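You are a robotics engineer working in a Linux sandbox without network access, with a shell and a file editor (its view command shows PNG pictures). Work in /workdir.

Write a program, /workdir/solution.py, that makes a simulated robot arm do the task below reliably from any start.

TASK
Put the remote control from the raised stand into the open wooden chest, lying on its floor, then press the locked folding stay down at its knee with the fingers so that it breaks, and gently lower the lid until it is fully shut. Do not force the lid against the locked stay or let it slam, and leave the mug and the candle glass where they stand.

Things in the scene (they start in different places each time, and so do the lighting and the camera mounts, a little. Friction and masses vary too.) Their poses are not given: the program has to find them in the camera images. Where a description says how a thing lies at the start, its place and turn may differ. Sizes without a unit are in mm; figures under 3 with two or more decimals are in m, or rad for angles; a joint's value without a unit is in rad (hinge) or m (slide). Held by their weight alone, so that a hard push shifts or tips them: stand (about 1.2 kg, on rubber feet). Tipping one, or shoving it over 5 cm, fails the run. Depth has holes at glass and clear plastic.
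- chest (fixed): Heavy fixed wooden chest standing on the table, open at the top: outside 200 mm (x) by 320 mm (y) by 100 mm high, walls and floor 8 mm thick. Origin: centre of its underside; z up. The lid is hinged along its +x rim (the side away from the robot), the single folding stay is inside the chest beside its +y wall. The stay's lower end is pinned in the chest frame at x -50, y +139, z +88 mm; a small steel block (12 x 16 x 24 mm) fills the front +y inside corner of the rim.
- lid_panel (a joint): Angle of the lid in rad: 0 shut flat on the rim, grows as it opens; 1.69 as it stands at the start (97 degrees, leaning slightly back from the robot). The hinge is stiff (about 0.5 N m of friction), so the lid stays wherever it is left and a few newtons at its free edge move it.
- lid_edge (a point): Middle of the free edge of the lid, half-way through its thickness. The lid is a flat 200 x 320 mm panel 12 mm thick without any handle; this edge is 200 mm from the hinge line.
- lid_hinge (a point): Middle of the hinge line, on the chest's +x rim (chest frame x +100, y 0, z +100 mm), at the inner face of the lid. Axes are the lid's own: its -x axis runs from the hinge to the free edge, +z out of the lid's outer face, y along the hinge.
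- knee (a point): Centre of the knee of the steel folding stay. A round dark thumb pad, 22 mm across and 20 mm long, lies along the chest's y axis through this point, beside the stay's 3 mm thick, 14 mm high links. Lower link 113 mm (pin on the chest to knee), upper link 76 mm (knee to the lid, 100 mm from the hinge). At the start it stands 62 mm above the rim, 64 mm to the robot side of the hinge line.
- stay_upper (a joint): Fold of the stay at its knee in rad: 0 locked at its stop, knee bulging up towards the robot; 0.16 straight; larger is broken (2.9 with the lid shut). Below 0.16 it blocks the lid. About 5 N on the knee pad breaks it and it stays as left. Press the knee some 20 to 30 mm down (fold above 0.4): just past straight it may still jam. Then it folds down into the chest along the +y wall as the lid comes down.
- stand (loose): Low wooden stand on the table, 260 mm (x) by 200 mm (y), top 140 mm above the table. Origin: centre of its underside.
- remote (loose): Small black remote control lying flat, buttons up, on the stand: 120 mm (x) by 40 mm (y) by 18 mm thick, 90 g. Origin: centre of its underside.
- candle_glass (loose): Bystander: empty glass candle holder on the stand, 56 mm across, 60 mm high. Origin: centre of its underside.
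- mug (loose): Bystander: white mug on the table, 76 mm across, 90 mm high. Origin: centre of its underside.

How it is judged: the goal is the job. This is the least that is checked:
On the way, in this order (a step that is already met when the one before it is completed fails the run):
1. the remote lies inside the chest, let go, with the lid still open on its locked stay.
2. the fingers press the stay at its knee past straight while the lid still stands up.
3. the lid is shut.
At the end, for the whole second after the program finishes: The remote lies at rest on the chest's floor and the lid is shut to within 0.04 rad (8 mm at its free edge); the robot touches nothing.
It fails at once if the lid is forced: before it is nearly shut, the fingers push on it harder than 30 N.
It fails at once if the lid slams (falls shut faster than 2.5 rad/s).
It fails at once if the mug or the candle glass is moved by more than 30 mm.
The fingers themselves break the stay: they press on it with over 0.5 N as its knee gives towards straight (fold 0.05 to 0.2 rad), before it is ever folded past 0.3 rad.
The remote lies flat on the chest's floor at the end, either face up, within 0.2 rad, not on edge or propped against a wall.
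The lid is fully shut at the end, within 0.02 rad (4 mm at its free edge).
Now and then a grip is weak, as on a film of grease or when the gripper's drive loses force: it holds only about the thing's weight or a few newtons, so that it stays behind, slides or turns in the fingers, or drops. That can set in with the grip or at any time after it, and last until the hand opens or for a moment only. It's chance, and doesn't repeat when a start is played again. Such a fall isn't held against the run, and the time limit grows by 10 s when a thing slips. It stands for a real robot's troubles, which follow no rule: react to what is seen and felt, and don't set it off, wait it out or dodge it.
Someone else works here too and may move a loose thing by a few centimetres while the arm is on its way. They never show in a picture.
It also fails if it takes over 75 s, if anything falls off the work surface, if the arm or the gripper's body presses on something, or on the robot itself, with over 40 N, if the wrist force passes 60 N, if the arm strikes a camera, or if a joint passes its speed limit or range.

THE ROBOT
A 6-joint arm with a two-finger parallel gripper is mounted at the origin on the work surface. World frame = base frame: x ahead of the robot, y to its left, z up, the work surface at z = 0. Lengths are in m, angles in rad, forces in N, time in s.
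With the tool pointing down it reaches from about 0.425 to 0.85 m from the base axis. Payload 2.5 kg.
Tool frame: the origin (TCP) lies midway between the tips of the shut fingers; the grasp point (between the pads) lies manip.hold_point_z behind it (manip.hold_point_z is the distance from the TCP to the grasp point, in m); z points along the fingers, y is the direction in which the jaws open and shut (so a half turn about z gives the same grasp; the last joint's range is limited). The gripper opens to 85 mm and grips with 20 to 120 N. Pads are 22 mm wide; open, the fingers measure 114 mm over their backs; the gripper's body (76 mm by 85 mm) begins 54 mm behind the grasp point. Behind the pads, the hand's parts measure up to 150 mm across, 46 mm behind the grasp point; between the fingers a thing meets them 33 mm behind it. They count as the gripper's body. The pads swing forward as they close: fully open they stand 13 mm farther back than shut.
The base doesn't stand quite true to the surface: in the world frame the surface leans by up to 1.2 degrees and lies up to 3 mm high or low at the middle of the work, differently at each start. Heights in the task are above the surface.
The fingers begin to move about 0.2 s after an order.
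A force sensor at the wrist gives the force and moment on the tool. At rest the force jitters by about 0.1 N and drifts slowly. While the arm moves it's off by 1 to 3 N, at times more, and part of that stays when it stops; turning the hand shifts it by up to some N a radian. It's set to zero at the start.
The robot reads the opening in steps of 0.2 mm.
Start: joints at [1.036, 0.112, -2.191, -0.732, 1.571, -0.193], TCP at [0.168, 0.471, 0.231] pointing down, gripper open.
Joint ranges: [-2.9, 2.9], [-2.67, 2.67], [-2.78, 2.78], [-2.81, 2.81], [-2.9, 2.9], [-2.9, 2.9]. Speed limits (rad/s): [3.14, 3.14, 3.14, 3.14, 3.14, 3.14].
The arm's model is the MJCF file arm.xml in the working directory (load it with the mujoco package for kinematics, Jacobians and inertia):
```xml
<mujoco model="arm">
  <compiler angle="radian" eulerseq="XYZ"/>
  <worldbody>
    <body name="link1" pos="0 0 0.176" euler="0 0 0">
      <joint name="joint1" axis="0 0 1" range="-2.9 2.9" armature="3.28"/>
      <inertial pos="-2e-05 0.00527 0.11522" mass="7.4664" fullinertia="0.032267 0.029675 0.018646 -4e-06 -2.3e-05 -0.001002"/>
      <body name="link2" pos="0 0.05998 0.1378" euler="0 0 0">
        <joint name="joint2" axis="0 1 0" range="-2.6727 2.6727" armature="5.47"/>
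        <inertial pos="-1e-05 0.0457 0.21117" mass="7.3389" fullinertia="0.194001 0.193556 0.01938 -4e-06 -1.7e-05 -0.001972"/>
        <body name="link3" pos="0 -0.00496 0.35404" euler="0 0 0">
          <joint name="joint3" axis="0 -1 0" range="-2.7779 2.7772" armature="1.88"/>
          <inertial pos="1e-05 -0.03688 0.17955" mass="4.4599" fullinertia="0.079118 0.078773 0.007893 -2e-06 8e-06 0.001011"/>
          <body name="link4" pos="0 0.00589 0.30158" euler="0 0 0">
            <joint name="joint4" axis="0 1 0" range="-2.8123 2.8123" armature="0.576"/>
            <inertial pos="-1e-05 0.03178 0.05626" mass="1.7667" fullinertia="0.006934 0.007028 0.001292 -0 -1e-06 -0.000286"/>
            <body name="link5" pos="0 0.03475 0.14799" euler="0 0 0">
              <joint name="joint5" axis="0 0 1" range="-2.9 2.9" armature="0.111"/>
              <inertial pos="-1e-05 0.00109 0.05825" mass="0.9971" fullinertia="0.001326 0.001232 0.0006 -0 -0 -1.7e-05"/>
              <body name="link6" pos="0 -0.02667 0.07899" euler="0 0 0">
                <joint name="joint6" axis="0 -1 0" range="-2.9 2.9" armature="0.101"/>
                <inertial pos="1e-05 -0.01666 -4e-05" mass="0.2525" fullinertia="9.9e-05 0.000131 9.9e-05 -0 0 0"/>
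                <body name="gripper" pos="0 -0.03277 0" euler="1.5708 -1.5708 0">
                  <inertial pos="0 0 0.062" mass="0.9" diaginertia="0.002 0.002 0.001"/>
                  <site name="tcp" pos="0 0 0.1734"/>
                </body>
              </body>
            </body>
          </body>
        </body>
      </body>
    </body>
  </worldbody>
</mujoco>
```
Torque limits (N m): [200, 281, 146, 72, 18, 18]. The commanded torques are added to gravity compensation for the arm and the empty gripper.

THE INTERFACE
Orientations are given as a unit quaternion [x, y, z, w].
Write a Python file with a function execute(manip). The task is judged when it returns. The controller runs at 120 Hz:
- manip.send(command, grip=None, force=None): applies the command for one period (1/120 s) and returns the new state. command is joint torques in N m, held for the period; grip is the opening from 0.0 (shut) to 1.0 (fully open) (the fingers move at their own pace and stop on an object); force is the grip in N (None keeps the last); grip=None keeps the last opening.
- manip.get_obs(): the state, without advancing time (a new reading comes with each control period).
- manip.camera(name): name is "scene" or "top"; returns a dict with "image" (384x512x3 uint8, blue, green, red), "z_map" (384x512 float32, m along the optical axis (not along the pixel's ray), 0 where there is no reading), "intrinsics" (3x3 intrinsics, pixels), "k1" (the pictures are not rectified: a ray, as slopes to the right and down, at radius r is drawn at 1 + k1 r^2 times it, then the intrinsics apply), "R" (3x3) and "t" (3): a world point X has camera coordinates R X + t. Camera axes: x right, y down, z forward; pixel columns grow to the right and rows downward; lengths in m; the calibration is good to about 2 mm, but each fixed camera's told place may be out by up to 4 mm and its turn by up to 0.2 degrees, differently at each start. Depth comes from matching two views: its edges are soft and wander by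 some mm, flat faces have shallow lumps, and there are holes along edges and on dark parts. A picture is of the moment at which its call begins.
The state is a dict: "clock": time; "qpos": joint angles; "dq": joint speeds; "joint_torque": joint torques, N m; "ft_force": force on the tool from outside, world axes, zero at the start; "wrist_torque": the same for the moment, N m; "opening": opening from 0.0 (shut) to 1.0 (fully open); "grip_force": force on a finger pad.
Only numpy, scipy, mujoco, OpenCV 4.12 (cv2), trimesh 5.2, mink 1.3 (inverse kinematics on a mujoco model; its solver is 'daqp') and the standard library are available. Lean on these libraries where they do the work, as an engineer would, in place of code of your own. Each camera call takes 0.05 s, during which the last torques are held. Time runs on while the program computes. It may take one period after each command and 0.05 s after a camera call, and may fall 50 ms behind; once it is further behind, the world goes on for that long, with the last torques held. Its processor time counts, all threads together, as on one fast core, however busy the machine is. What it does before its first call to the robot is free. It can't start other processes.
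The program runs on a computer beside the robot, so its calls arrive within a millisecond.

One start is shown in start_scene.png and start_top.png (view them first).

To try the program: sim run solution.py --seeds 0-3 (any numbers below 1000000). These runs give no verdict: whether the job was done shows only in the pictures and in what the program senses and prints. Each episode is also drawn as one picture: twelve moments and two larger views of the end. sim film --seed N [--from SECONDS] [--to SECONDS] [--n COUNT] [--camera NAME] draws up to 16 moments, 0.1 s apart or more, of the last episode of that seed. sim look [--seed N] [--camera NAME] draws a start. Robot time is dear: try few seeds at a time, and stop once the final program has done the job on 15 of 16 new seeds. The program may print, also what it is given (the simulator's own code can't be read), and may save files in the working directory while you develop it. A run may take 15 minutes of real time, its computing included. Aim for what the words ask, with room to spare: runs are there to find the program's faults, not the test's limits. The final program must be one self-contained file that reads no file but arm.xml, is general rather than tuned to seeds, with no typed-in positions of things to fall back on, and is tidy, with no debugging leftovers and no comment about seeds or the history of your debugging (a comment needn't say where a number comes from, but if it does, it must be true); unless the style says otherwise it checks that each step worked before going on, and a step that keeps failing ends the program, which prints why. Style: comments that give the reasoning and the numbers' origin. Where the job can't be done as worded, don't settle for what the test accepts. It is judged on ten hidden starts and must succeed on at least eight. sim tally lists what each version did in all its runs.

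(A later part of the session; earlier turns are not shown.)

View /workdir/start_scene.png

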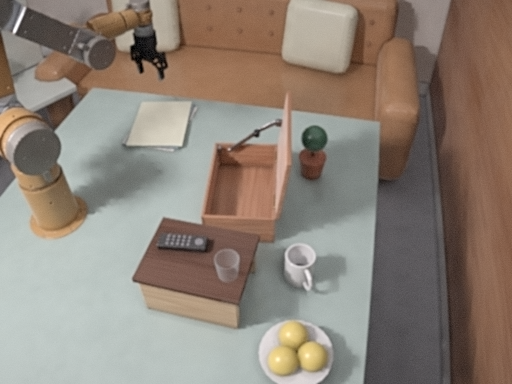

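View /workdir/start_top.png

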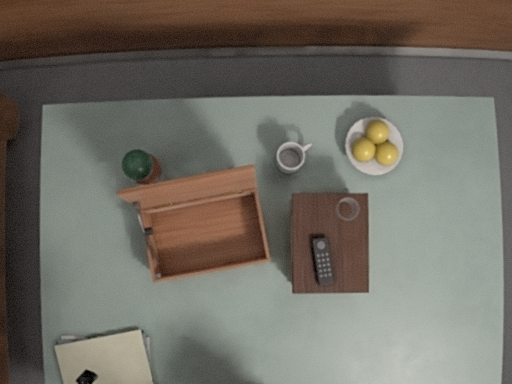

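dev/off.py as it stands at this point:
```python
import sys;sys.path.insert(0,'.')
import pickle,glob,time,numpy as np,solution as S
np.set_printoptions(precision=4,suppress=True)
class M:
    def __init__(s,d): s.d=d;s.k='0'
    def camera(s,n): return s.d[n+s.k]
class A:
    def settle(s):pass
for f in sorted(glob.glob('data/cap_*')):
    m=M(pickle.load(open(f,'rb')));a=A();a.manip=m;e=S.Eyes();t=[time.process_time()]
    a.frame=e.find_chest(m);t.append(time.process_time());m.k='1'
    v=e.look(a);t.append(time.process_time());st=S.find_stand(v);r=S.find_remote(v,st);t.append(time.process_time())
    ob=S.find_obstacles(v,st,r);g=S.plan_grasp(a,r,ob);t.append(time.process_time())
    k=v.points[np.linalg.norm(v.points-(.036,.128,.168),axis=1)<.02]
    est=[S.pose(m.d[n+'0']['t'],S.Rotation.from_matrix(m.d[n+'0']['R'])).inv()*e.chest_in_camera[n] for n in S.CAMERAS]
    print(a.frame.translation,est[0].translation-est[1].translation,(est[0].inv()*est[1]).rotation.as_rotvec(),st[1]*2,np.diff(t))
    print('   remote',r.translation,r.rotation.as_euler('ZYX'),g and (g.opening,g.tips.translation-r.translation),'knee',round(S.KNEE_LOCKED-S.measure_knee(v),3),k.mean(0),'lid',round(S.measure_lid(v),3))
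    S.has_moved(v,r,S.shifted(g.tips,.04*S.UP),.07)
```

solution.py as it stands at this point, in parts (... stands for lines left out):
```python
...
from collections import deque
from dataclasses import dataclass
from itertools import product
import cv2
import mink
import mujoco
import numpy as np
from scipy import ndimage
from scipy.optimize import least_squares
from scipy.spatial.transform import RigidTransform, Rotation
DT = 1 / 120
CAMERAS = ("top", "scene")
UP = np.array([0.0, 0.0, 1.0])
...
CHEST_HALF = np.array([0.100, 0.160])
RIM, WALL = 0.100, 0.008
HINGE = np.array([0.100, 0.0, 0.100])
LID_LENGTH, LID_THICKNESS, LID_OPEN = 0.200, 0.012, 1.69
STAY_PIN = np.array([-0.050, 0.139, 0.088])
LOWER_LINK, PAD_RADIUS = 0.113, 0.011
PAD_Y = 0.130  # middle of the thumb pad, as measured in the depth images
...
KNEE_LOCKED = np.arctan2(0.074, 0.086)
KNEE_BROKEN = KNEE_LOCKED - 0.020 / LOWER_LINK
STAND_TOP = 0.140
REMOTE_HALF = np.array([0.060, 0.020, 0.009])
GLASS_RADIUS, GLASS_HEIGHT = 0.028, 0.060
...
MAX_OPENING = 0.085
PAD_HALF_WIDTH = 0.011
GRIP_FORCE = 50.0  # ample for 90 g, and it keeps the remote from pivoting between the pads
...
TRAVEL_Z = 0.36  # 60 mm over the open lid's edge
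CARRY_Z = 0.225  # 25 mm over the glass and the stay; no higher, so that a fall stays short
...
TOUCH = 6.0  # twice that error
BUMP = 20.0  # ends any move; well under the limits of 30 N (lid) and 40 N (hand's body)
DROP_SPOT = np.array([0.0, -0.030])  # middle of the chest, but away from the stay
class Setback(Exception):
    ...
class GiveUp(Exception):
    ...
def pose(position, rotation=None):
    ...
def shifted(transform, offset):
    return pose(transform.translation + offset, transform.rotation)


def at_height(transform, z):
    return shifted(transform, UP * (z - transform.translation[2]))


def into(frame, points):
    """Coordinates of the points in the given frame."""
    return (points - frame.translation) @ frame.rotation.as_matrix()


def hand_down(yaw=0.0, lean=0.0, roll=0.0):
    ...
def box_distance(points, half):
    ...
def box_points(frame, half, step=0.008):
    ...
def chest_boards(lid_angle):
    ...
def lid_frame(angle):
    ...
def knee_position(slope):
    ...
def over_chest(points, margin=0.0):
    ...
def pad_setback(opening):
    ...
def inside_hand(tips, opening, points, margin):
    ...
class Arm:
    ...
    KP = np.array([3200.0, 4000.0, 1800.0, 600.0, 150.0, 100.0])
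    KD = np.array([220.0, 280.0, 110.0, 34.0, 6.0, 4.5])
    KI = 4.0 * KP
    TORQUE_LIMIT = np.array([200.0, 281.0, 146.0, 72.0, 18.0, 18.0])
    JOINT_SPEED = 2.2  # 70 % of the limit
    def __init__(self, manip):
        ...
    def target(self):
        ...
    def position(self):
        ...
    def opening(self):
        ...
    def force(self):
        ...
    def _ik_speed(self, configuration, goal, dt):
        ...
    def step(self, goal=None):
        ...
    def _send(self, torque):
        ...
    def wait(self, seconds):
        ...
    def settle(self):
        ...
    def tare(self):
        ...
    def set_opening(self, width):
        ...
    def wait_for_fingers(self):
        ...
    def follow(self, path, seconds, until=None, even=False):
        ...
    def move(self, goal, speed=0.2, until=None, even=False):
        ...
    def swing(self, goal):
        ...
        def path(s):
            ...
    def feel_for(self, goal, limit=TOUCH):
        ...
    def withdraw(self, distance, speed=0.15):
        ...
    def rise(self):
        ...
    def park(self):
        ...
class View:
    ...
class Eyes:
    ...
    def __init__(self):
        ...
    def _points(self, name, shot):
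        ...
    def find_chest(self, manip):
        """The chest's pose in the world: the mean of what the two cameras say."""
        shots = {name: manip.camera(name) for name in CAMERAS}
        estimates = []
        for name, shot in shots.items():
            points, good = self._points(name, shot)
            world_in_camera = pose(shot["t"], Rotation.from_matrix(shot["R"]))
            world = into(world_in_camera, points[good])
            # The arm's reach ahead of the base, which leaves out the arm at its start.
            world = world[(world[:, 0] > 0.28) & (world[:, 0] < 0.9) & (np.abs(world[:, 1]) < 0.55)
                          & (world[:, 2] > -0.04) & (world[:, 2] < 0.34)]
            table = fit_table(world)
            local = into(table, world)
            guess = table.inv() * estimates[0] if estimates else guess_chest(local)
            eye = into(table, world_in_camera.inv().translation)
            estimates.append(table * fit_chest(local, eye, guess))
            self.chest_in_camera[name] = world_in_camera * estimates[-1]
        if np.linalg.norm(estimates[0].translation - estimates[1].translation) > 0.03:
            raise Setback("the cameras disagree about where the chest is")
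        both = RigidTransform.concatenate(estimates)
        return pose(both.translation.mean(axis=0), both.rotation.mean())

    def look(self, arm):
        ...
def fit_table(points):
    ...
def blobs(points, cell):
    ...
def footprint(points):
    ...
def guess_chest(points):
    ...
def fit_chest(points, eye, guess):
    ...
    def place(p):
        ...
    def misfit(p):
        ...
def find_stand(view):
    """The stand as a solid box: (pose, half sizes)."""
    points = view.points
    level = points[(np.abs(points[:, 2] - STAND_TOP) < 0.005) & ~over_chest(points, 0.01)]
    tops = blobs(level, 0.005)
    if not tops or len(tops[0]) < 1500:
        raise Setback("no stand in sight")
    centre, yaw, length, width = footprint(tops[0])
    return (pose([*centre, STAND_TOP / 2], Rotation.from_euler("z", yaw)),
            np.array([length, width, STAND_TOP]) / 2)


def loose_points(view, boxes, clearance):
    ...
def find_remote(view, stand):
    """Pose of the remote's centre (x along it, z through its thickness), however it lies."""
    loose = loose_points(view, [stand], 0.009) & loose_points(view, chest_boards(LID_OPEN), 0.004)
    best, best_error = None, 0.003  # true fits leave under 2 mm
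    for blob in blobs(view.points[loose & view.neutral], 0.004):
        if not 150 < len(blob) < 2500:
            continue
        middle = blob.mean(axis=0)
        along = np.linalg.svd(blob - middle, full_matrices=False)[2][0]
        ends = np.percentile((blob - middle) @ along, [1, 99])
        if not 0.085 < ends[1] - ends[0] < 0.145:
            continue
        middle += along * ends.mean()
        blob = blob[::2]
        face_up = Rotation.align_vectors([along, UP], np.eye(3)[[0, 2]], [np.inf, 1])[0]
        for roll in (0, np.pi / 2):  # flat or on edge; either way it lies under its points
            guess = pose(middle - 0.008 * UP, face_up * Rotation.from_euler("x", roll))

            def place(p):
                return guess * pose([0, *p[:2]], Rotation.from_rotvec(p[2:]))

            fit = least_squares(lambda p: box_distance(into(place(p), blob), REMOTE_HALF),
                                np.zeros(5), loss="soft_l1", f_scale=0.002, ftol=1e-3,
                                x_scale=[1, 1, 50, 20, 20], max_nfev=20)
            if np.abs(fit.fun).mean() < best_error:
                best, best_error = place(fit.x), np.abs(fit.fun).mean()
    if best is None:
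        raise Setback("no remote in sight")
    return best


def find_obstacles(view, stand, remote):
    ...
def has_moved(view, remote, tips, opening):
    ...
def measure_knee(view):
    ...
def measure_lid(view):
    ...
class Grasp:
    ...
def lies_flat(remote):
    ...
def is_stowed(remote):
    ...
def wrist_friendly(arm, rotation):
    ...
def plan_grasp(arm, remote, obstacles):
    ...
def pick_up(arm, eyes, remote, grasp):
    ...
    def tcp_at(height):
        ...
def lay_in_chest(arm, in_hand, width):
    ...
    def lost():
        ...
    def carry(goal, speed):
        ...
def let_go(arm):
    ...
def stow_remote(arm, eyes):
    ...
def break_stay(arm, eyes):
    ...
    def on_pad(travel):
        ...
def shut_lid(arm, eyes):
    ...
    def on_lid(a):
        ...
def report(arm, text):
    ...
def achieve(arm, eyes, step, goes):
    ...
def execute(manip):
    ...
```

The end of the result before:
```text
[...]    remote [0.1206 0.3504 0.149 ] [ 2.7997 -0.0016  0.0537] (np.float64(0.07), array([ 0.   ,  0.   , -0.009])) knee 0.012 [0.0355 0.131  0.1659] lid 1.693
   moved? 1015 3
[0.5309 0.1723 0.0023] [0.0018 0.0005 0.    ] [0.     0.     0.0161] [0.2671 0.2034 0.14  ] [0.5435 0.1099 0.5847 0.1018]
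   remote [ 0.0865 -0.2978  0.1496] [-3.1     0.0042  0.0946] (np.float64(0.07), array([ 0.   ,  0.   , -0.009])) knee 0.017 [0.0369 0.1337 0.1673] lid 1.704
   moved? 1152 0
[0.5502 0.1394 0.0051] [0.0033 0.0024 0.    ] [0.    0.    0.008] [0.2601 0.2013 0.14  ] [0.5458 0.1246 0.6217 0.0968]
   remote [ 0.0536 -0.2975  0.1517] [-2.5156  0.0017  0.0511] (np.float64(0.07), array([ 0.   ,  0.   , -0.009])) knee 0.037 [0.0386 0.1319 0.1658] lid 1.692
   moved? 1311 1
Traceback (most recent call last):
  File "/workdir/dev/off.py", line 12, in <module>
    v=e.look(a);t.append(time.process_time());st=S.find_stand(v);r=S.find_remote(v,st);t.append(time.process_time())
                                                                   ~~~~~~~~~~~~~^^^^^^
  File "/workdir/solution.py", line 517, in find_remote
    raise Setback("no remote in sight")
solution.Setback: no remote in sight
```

```bash
cd /workdir; cat > dev/off2.py <<'E'
import sys;sys.path.insert(0,'.')
import pickle,glob,time,numpy as np,solution as S,cv2
np.set_printoptions(precision=4,suppress=True)
class M:
    def __init__(s,d): s.d=d;s.k='0'
    def camera(s,n): return s.d[n+s.k]
class A:
    def settle(s):pass
out=[]
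for f in sorted(glob.glob('data/cap_*')):
    m=M(pickle.load(open(f,'rb')));a=A();a.manip=m;e=S.Eyes();a.frame=e.find_chest(m);m.k='1'
    v=e.look(a);st=S.find_stand(v)
    loose=S.loose_points(v,[st],.009)&S.loose_points(v,S.chest_boards(1.69),.004)
    B=S.blobs(v.points[loose&v.neutral],.004)
    b=[x for x in B if abs(x[:,2].mean()-.157)<.006 and len(x)>300][0]
    c,yaw,l,w=S.footprint(b);F=S.pose([*c,.149],S.Rotation.from_euler('z',yaw));print(len(b),l,w,[len(x) for x in B])
    im=np.full((300,800,3),255,'u1')
    for n,col in zip(S.CAMERAS,((255,0,0),(0,0,255))):
        p,g=e._points(n,m.camera(n));p=S.into(F,S.into(e.chest_in_camera[n],p[g]));p=p[(S.box_distance(p,S.REMOTE_HALF)<.02)]
        for q in p:
            if q[2]>0: cv2.circle(im,(int(250+q[0]*3000),int(150-q[1]*3000)),1,col,-1)
            if abs(q[0])<.05: cv2.circle(im,(int(650+q[1]*3000),int(150-q[2]*3000)),1,col,-1)
    cv2.rectangle(im,(70,90),(430,210),(0,160,0));cv2.rectangle(im,(590,123),(710,177),(0,160,0))
    out.append(im)
cv2.imwrite('pics/d.png',np.hstack([np.vstack(out[:4]),np.vstack(out[4:])]))
E
OMP_NUM_THREADS=1 python dev/off2.py
```

View /workdir/pics/d.png

```text
1089 0.12492071092128754 0.053727343678474426 [2258, 1089, 596, 442, 81, 53, 34, 24, 24]
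1225 0.12888239324092865 0.04791177809238434 [1225, 1024, 1015, 857, 306, 174, 60, 29, 28, 24, 22, 22, 21, 21]
1429 0.12698626518249512 0.052784115076065063 [1429, 1154, 1092, 927, 92, 80, 58, 44, 36, 29, 28, 28, 24, 23, 22, 21]
895 0.11881370097398758 0.04225178435444832 [2039, 1111, 1013, 895, 176, 60, 24, 23]
1029 0.12657788395881653 0.04324189946055412 [1059, 1029, 1008, 625, 233, 52, 23]
Traceback (most recent call last):
  File "/workdir/dev/off2.py", line 15, in <module>
    b=[x for x in B if abs(x[:,2].mean()-.157)<.006 and len(x)>300][0]
      ~~~~~~~~~~~~~~~~~~~~~~~~~~~~~~~~~~~~~~~~~~~~~~~~~~~~~~~~~~~~~^^^
IndexError: list index out of range
```

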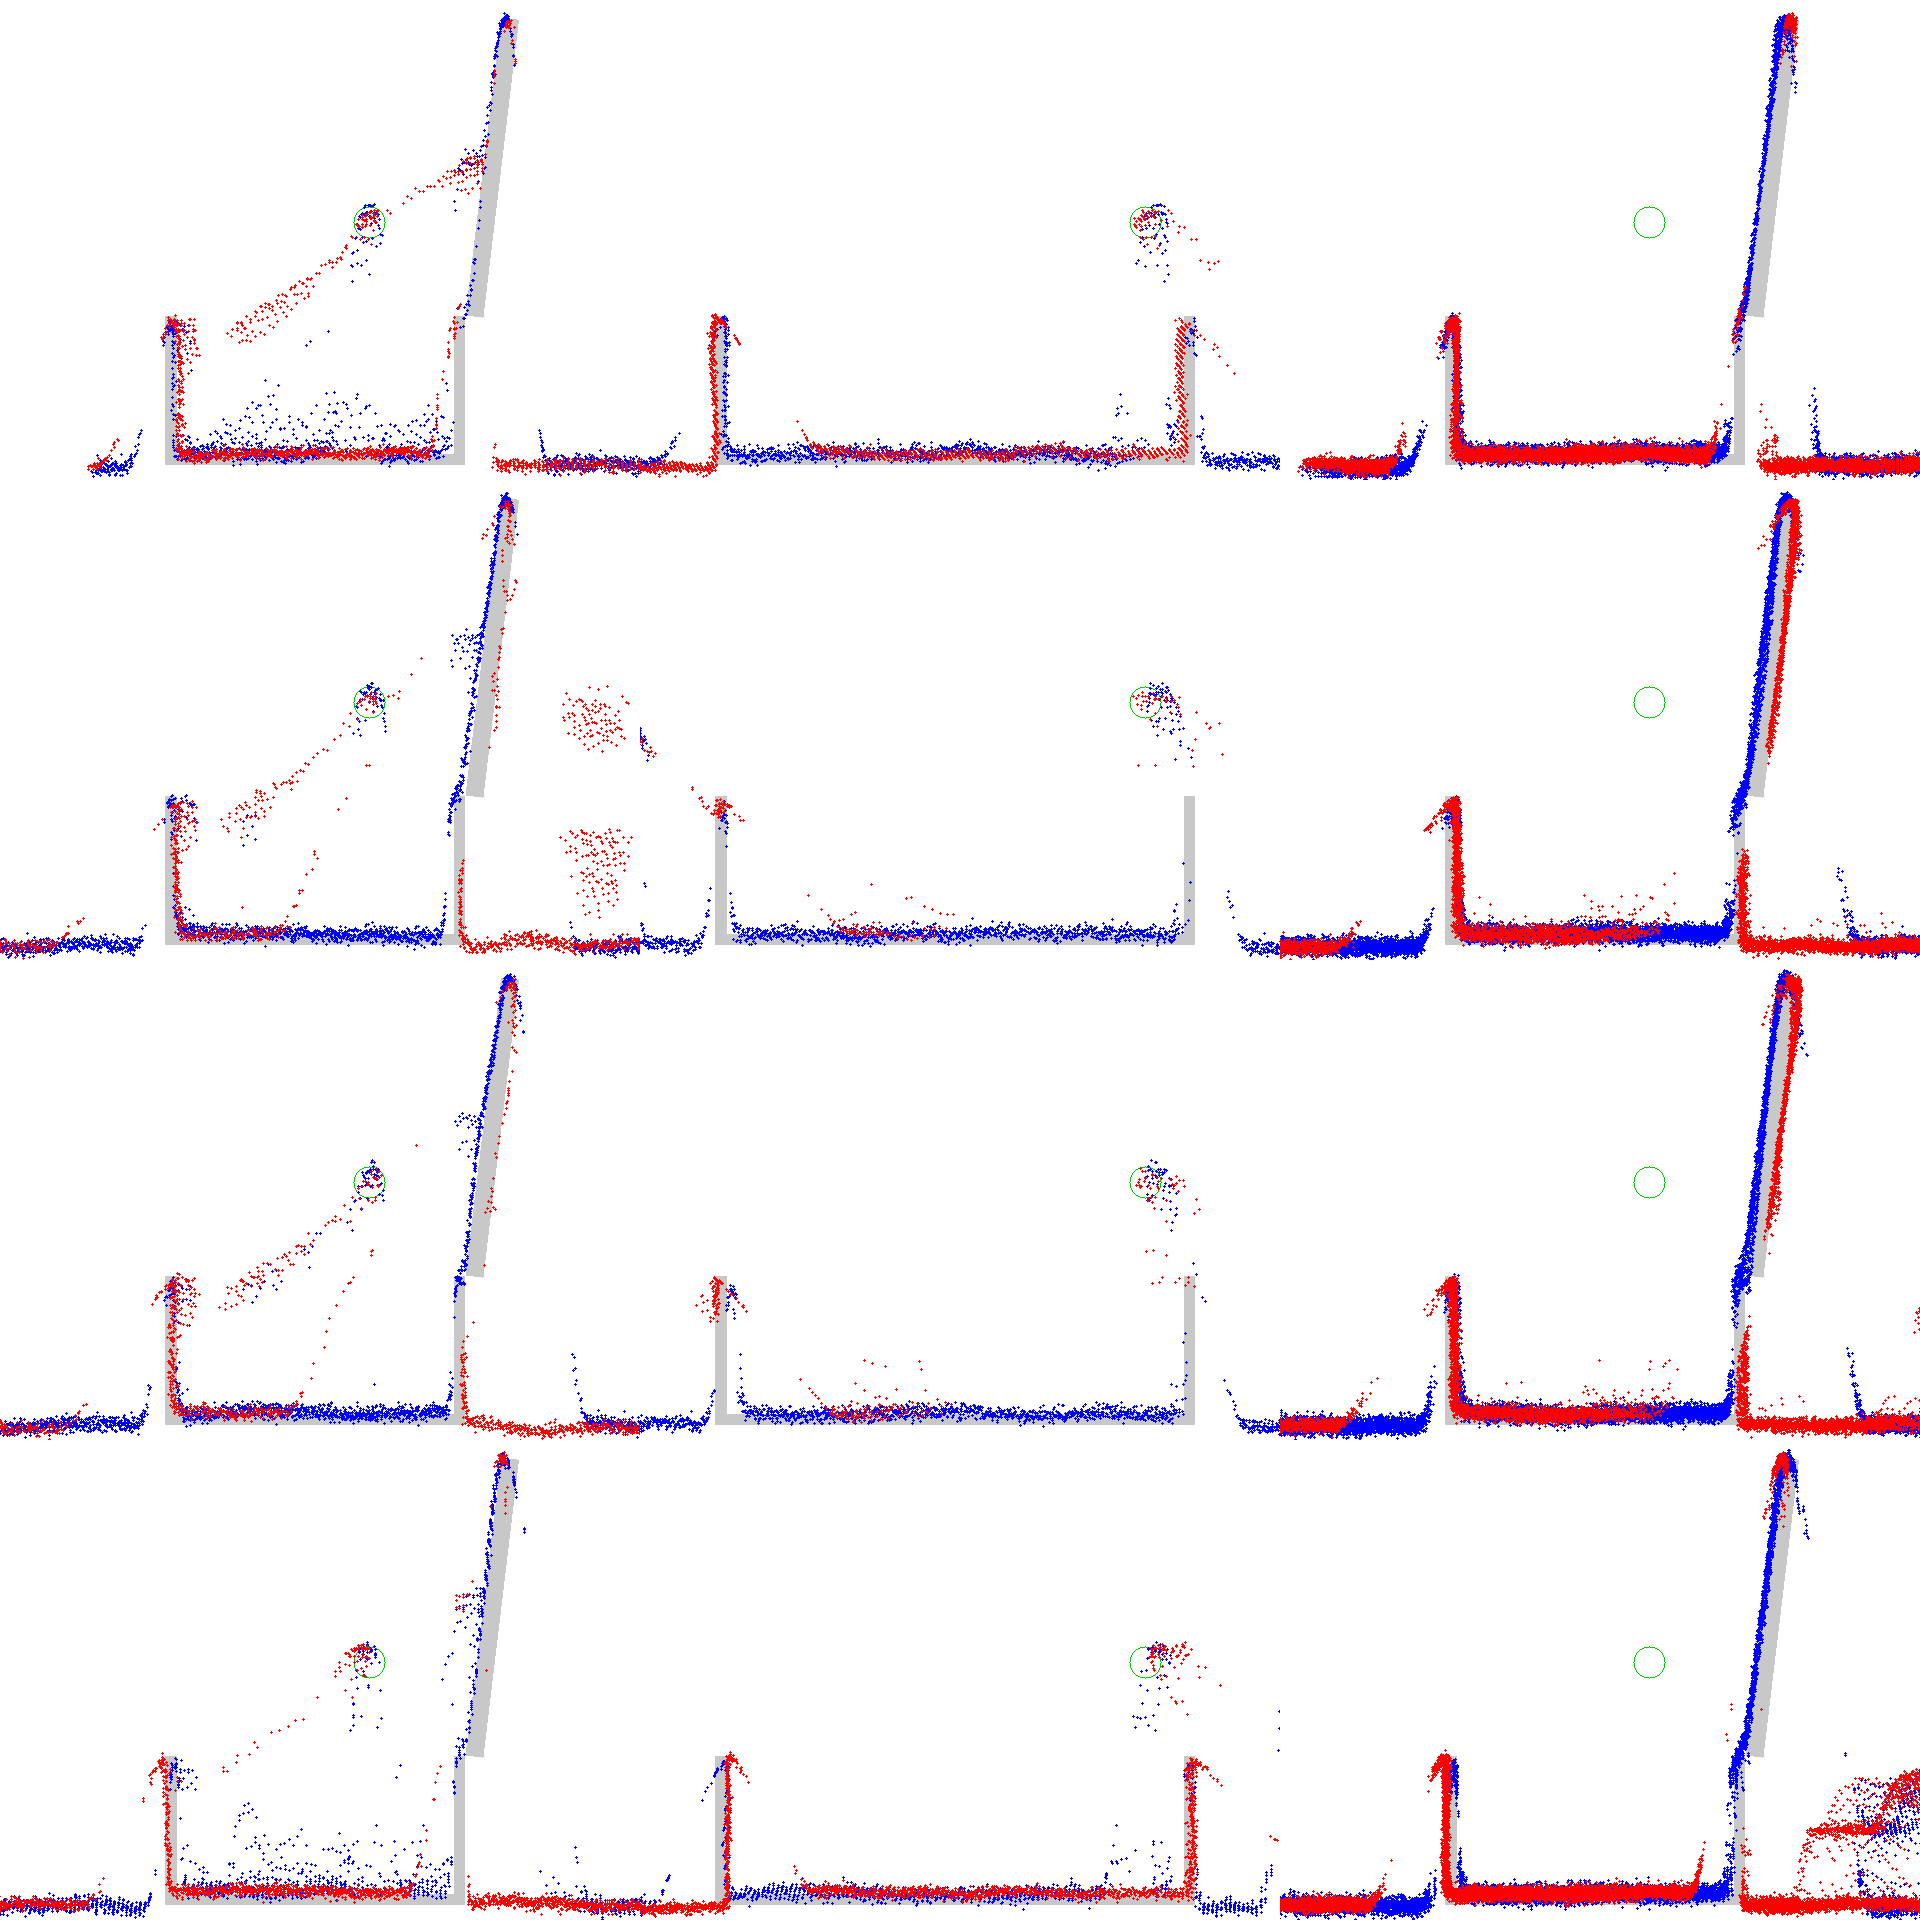

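```bash
cd /workdir; sed -i 's/    b=\[x for x in B if abs.*/    print(a.frame.translation,st[0].translation,st[1]*2,[(len(x),x.mean(0).round(3).tolist()) for x in B[:5]]);b=min(B[:6],key=lambda x:abs(x[:,2].mean()-.157))/' dev/off2.py; OMP_NUM_THREADS=1 python dev/off2.py
```

View /workdir/pics/d.png

```text
[ 0.471  -0.1615  0.0008] [0.1701 0.3227 0.07  ] [0.2561 0.2153 0.14  ] [(2258, [0.24, -0.206, 0.05]), (1089, [0.12, 0.349, 0.157]), (596, [-0.153, 0.59, 0.015]), (442, [0.301, 0.059, 0.05]), (81, [0.034, 0.133, 0.163])]
1089 0.12492071092128754 0.053727343678474426 [2258, 1089, 596, 442, 81, 53, 34, 24, 24]
[0.5309 0.1723 0.0023] [ 0.115  -0.3012  0.07  ] [0.2671 0.2034 0.14  ] [(1225, [0.089, -0.299, 0.158]), (1024, [0.288, -0.102, 0.055]), (1015, [0.188, 0.171, 0.173]), (857, [0.29, -0.438, 0.051]), (306, [-0.31, 0.177, 0.017])]
1225 0.12888239324092865 0.04791177809238434 [1225, 1024, 1015, 857, 306, 174, 60, 29, 28, 24, 22, 22, 21, 21]
[0.5502 0.1394 0.0051] [ 0.0772 -0.3105  0.07  ] [0.2601 0.2013 0.14  ] [(1429, [0.056, -0.3, 0.16]), (1154, [0.257, -0.102, 0.054]), (1092, [0.153, 0.216, 0.173]), (927, [0.29, -0.325, 0.049]), (92, [-0.307, -0.382, 0.011])]
1429 0.12698626518249512 0.052784115076065063 [1429, 1154, 1092, 927, 92, 80, 58, 44, 36, 29, 28, 28, 24, 23, 22, 21]
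[ 0.5627 -0.197   0.0002] [0.0226 0.3188 0.07  ] [0.2512 0.1942 0.14  ] [(2039, [0.234, -0.12, 0.043]), (1111, [0.258, 0.191, 0.049]), (1013, [0.244, 0.483, 0.168]), (895, [-0.028, 0.324, 0.156]), (176, [-0.295, 0.59, 0.014])]
895 0.11881370097398758 0.04225178435444832 [2039, 1111, 1013, 895, 176, 60, 24, 23]
[ 0.4945 -0.2117 -0.0045] [-0.021   0.3637  0.07  ] [0.2565 0.1993 0.14  ] [(1059, [0.262, -0.112, 0.047]), (1029, [-0.037, 0.371, 0.156]), (1008, [0.252, 0.283, 0.05]), (625, [0.207, 0.585, 0.164]), (233, [-0.303, 0.579, 0.015])]
1029 0.12657788395881653 0.04324189946055412 [1059, 1029, 1008, 625, 233, 52, 23]
[ 0.5494  0.1869 -0.0018] [ 0.075  -0.3781  0.07  ] [0.2602 0.2087 0.14  ] [(34116, [0.013, -0.184, 0.016]), (1388, [0.042, -0.364, 0.165]), (1024, [0.188, 0.169, 0.177]), (35, [0.036, 0.132, 0.17]), (31, [0.208, -0.131, 0.017])]
25 0.05307220295071602 0.003496479010209441 [34116, 1388, 1024, 35, 31, 25, 23, 21, 20]
[0.5097 0.2105 0.0062] [ 0.0639 -0.3675  0.07  ] [0.2589 0.2023 0.14  ] [(2042, [-0.293, 0.244, 0.017]), (1423, [0.017, -0.398, 0.157]), (1081, [0.213, 0.062, 0.172]), (1023, [0.285, -0.528, 0.047]), (913, [0.262, -0.128, 0.055])]
1423 0.12467046082019806 0.04500596597790718 [2042, 1423, 1081, 1023, 913, 59, 36, 31, 29, 22]
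[ 0.4788 -0.1534 -0.0033] [0.0431 0.2952 0.07  ] [0.2544 0.2115 0.14  ] [(1612, [0.263, -0.116, 0.048]), (1083, [0.268, 0.196, 0.051]), (1054, [0.246, 0.495, 0.171]), (999, [0.006, 0.286, 0.157]), (603, [-0.304, 0.535, 0.017])]
999 0.11870107799768448 0.046394672244787216 [1612, 1083, 1054, 999, 603, 78, 25, 20]
```

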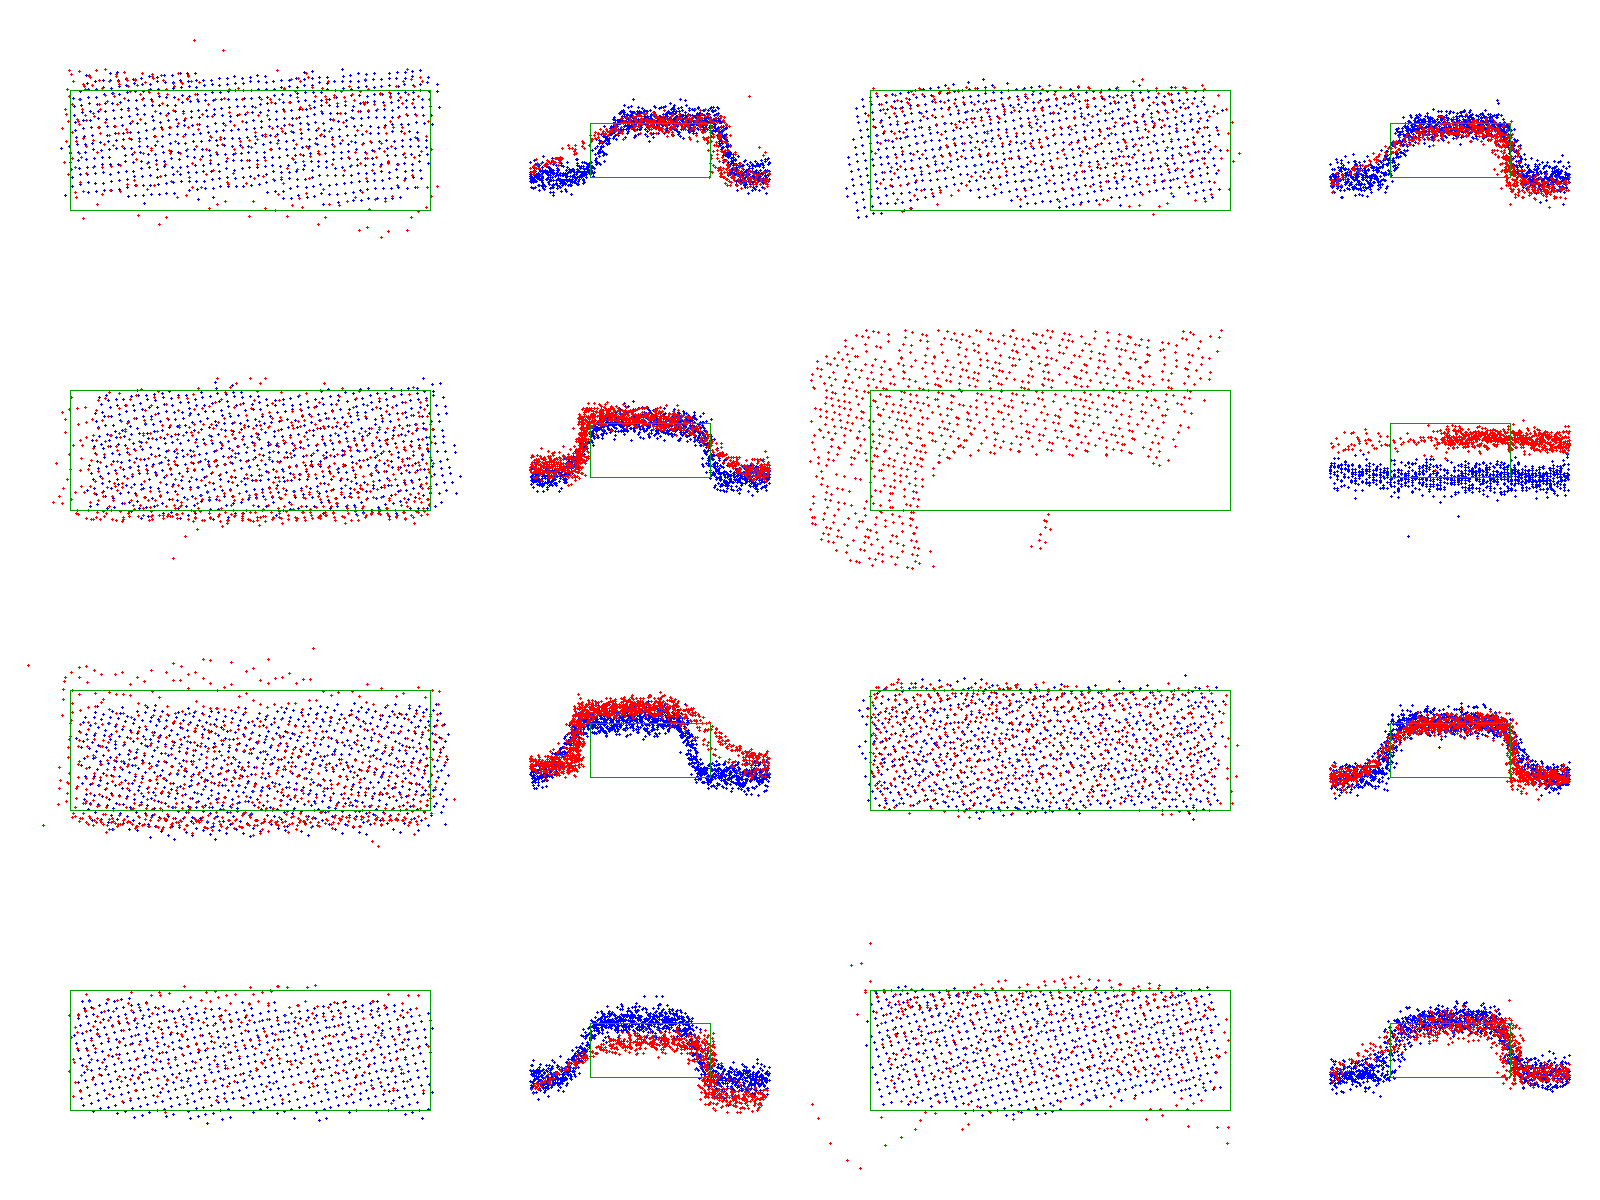

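```bash
cd /workdir; python - <<'E'
s=open('solution.py').read()
s=s.replace("""            guess = table.inv() * estimates[0] if estimates else guess_chest(local)
""","""            guess = level(table.inv() * estimates[0]) if estimates else guess_chest(local)
""")
s=s.replace('''def into(frame''','''def level(transform):
    """The same place and turn seen from above, but flat on z = 0."""
    yaw = transform.rotation.as_euler("ZYX")[0]
    return pose(transform.translation * [1, 1, 0], Rotation.from_euler("z", yaw))


def into(frame''')
s=s.replace("""    level = points[(np.abs(points[:, 2] - STAND_TOP) < 0.005) & ~over_chest(points, 0.01)]
    tops = blobs(level, 0.005)""","""    at_top = (np.abs(points[:, 2] - STAND_TOP) < 0.005) & ~over_chest(points, 0.01)
    tops = blobs(points[at_top], 0.005)""")
s=s.replace("""        along = np.linalg.svd(blob - middle, full_matrices=False)[2][0]
        ends = np.percentile((blob - middle) @ along, [1, 99])
        if not 0.085 < ends[1] - ends[0] < 0.145:
            continue
        middle += along * ends.mean()
""","""        axes = np.linalg.svd(blob - middle, full_matrices=False)[2]
        low, high = np.percentile((blob - middle) @ axes.T, [1, 99], axis=0)
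        length, width, _ = high - low
        if not (0.085 < length < 0.145 and width < 0.065):
            continue
        along = axes[0]
        middle += along * (low[0] + high[0]) / 2
""")
open('solution.py','w').write(s)
E
OMP_NUM_THREADS=1 python dev/off.py
```

```text
[ 0.4709 -0.1616  0.001 ] [-0.0017  0.0053 -0.0002] [-0.0026 -0.0015 -0.0002] [0.2561 0.2154 0.14  ] [0.7531 0.1787 0.3581 0.1064]
   remote [0.1205 0.3505 0.1492] [ 2.8031 -0.0001  0.0486] (np.float64(0.07), array([ 0.   ,  0.   , -0.009])) knee 0.014 [0.0356 0.1309 0.1659] lid 1.694
   moved? 1027 2
[0.5308 0.1728 0.0047] [ 0.0021 -0.0003 -0.0047] [0.0039 0.0028 0.0168] [0.2674 0.2034 0.14  ] [0.6227 0.1399 0.64   0.103 ]
   remote [ 0.0876 -0.2995  0.148 ] [-3.1085  0.0059  0.0284] (np.float64(0.07), array([ 0.   ,  0.   , -0.009])) knee 0.031 [0.0369 0.1335 0.1659] lid 1.706
   moved? 1167 1
[0.5499 0.1395 0.0076] [ 0.0038  0.0021 -0.0049] [0.     0.0042 0.0072] [0.2567 0.2004 0.14  ] [0.7108 0.1315 0.5257 0.1032]
   remote [ 0.0553 -0.2973  0.1491] [-2.5118  0.0035 -0.0093] (np.float64(0.07), array([ 0.   ,  0.   , -0.009])) knee 0.046 [0.0386 0.1318 0.1642] lid 1.692
   moved? 1340 0
[ 0.563  -0.1971 -0.0032] [ 0.0013 -0.0028  0.0067] [0.0006 0.0001 0.001 ] [0.2579 0.2003 0.14  ] [0.6687 0.1308 0.351  0.1004]
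   remote [-0.0286  0.3281  0.1489] [2.8832 0.0164 0.0861] (np.float64(0.07), array([ 0.   ,  0.   , -0.009])) knee 0.017 [0.0361 0.1327 0.1671] lid 1.695
   moved? 891 5
[ 0.4943 -0.2118 -0.0058] [-0.0001  0.0016  0.0027] [-0.0022  0.0033 -0.007 ] [0.2594 0.2041 0.14  ] [0.6125 0.1305 0.3942 0.0886]
   remote [-0.0397  0.3754  0.1482] [3.0857 0.0161 0.0732] (np.float64(0.07), array([-0.   ,  0.   , -0.009])) knee 0.02 [0.0373 0.133  0.1677] lid 1.701
   moved? 976 0
[0.5496 0.187  0.0046] [-0.0017  0.0025 -0.0128] [0.0012 0.0002 0.0046] [0.2556 0.2013 0.14  ] [0.5689 0.1308 0.4189 0.1043]
   remote [ 0.0412 -0.3618  0.1494] [-3.0502  0.0033  0.013 ] (np.float64(0.07), array([-0.   ,  0.   , -0.009])) knee 0.034 [0.0352 0.1315 0.1643] lid 1.697
   moved? 1290 2
[0.5096 0.2105 0.0069] [-0.0039 -0.0006 -0.0014] [ 0.0037  0.0008 -0.0029] [0.2586 0.1994 0.14  ] [0.5873 0.1317 0.3916 0.1225]
   remote [ 0.0163 -0.3956  0.1486] [2.757  0.0113 0.0073] (np.float64(0.07), array([ 0.   ,  0.   , -0.009])) knee 0.035 [0.0379 0.1307 0.1654] lid 1.69
   moved? 1346 0
[ 0.4786 -0.1533 -0.0032] [ 0.0008 -0.0018 -0.0002] [ 0.0015  0.0028 -0.0053] [0.2546 0.2114 0.14  ] [0.6903 0.1417 0.3886 0.1089]
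   remote [0.0063 0.2899 0.1485] [3.0678 0.0112 0.0509] (np.float64(0.07), array([ 0.   ,  0.   , -0.009])) knee 0.005 [0.0345 0.132  0.1672] lid 1.759
   moved? 917 2
```

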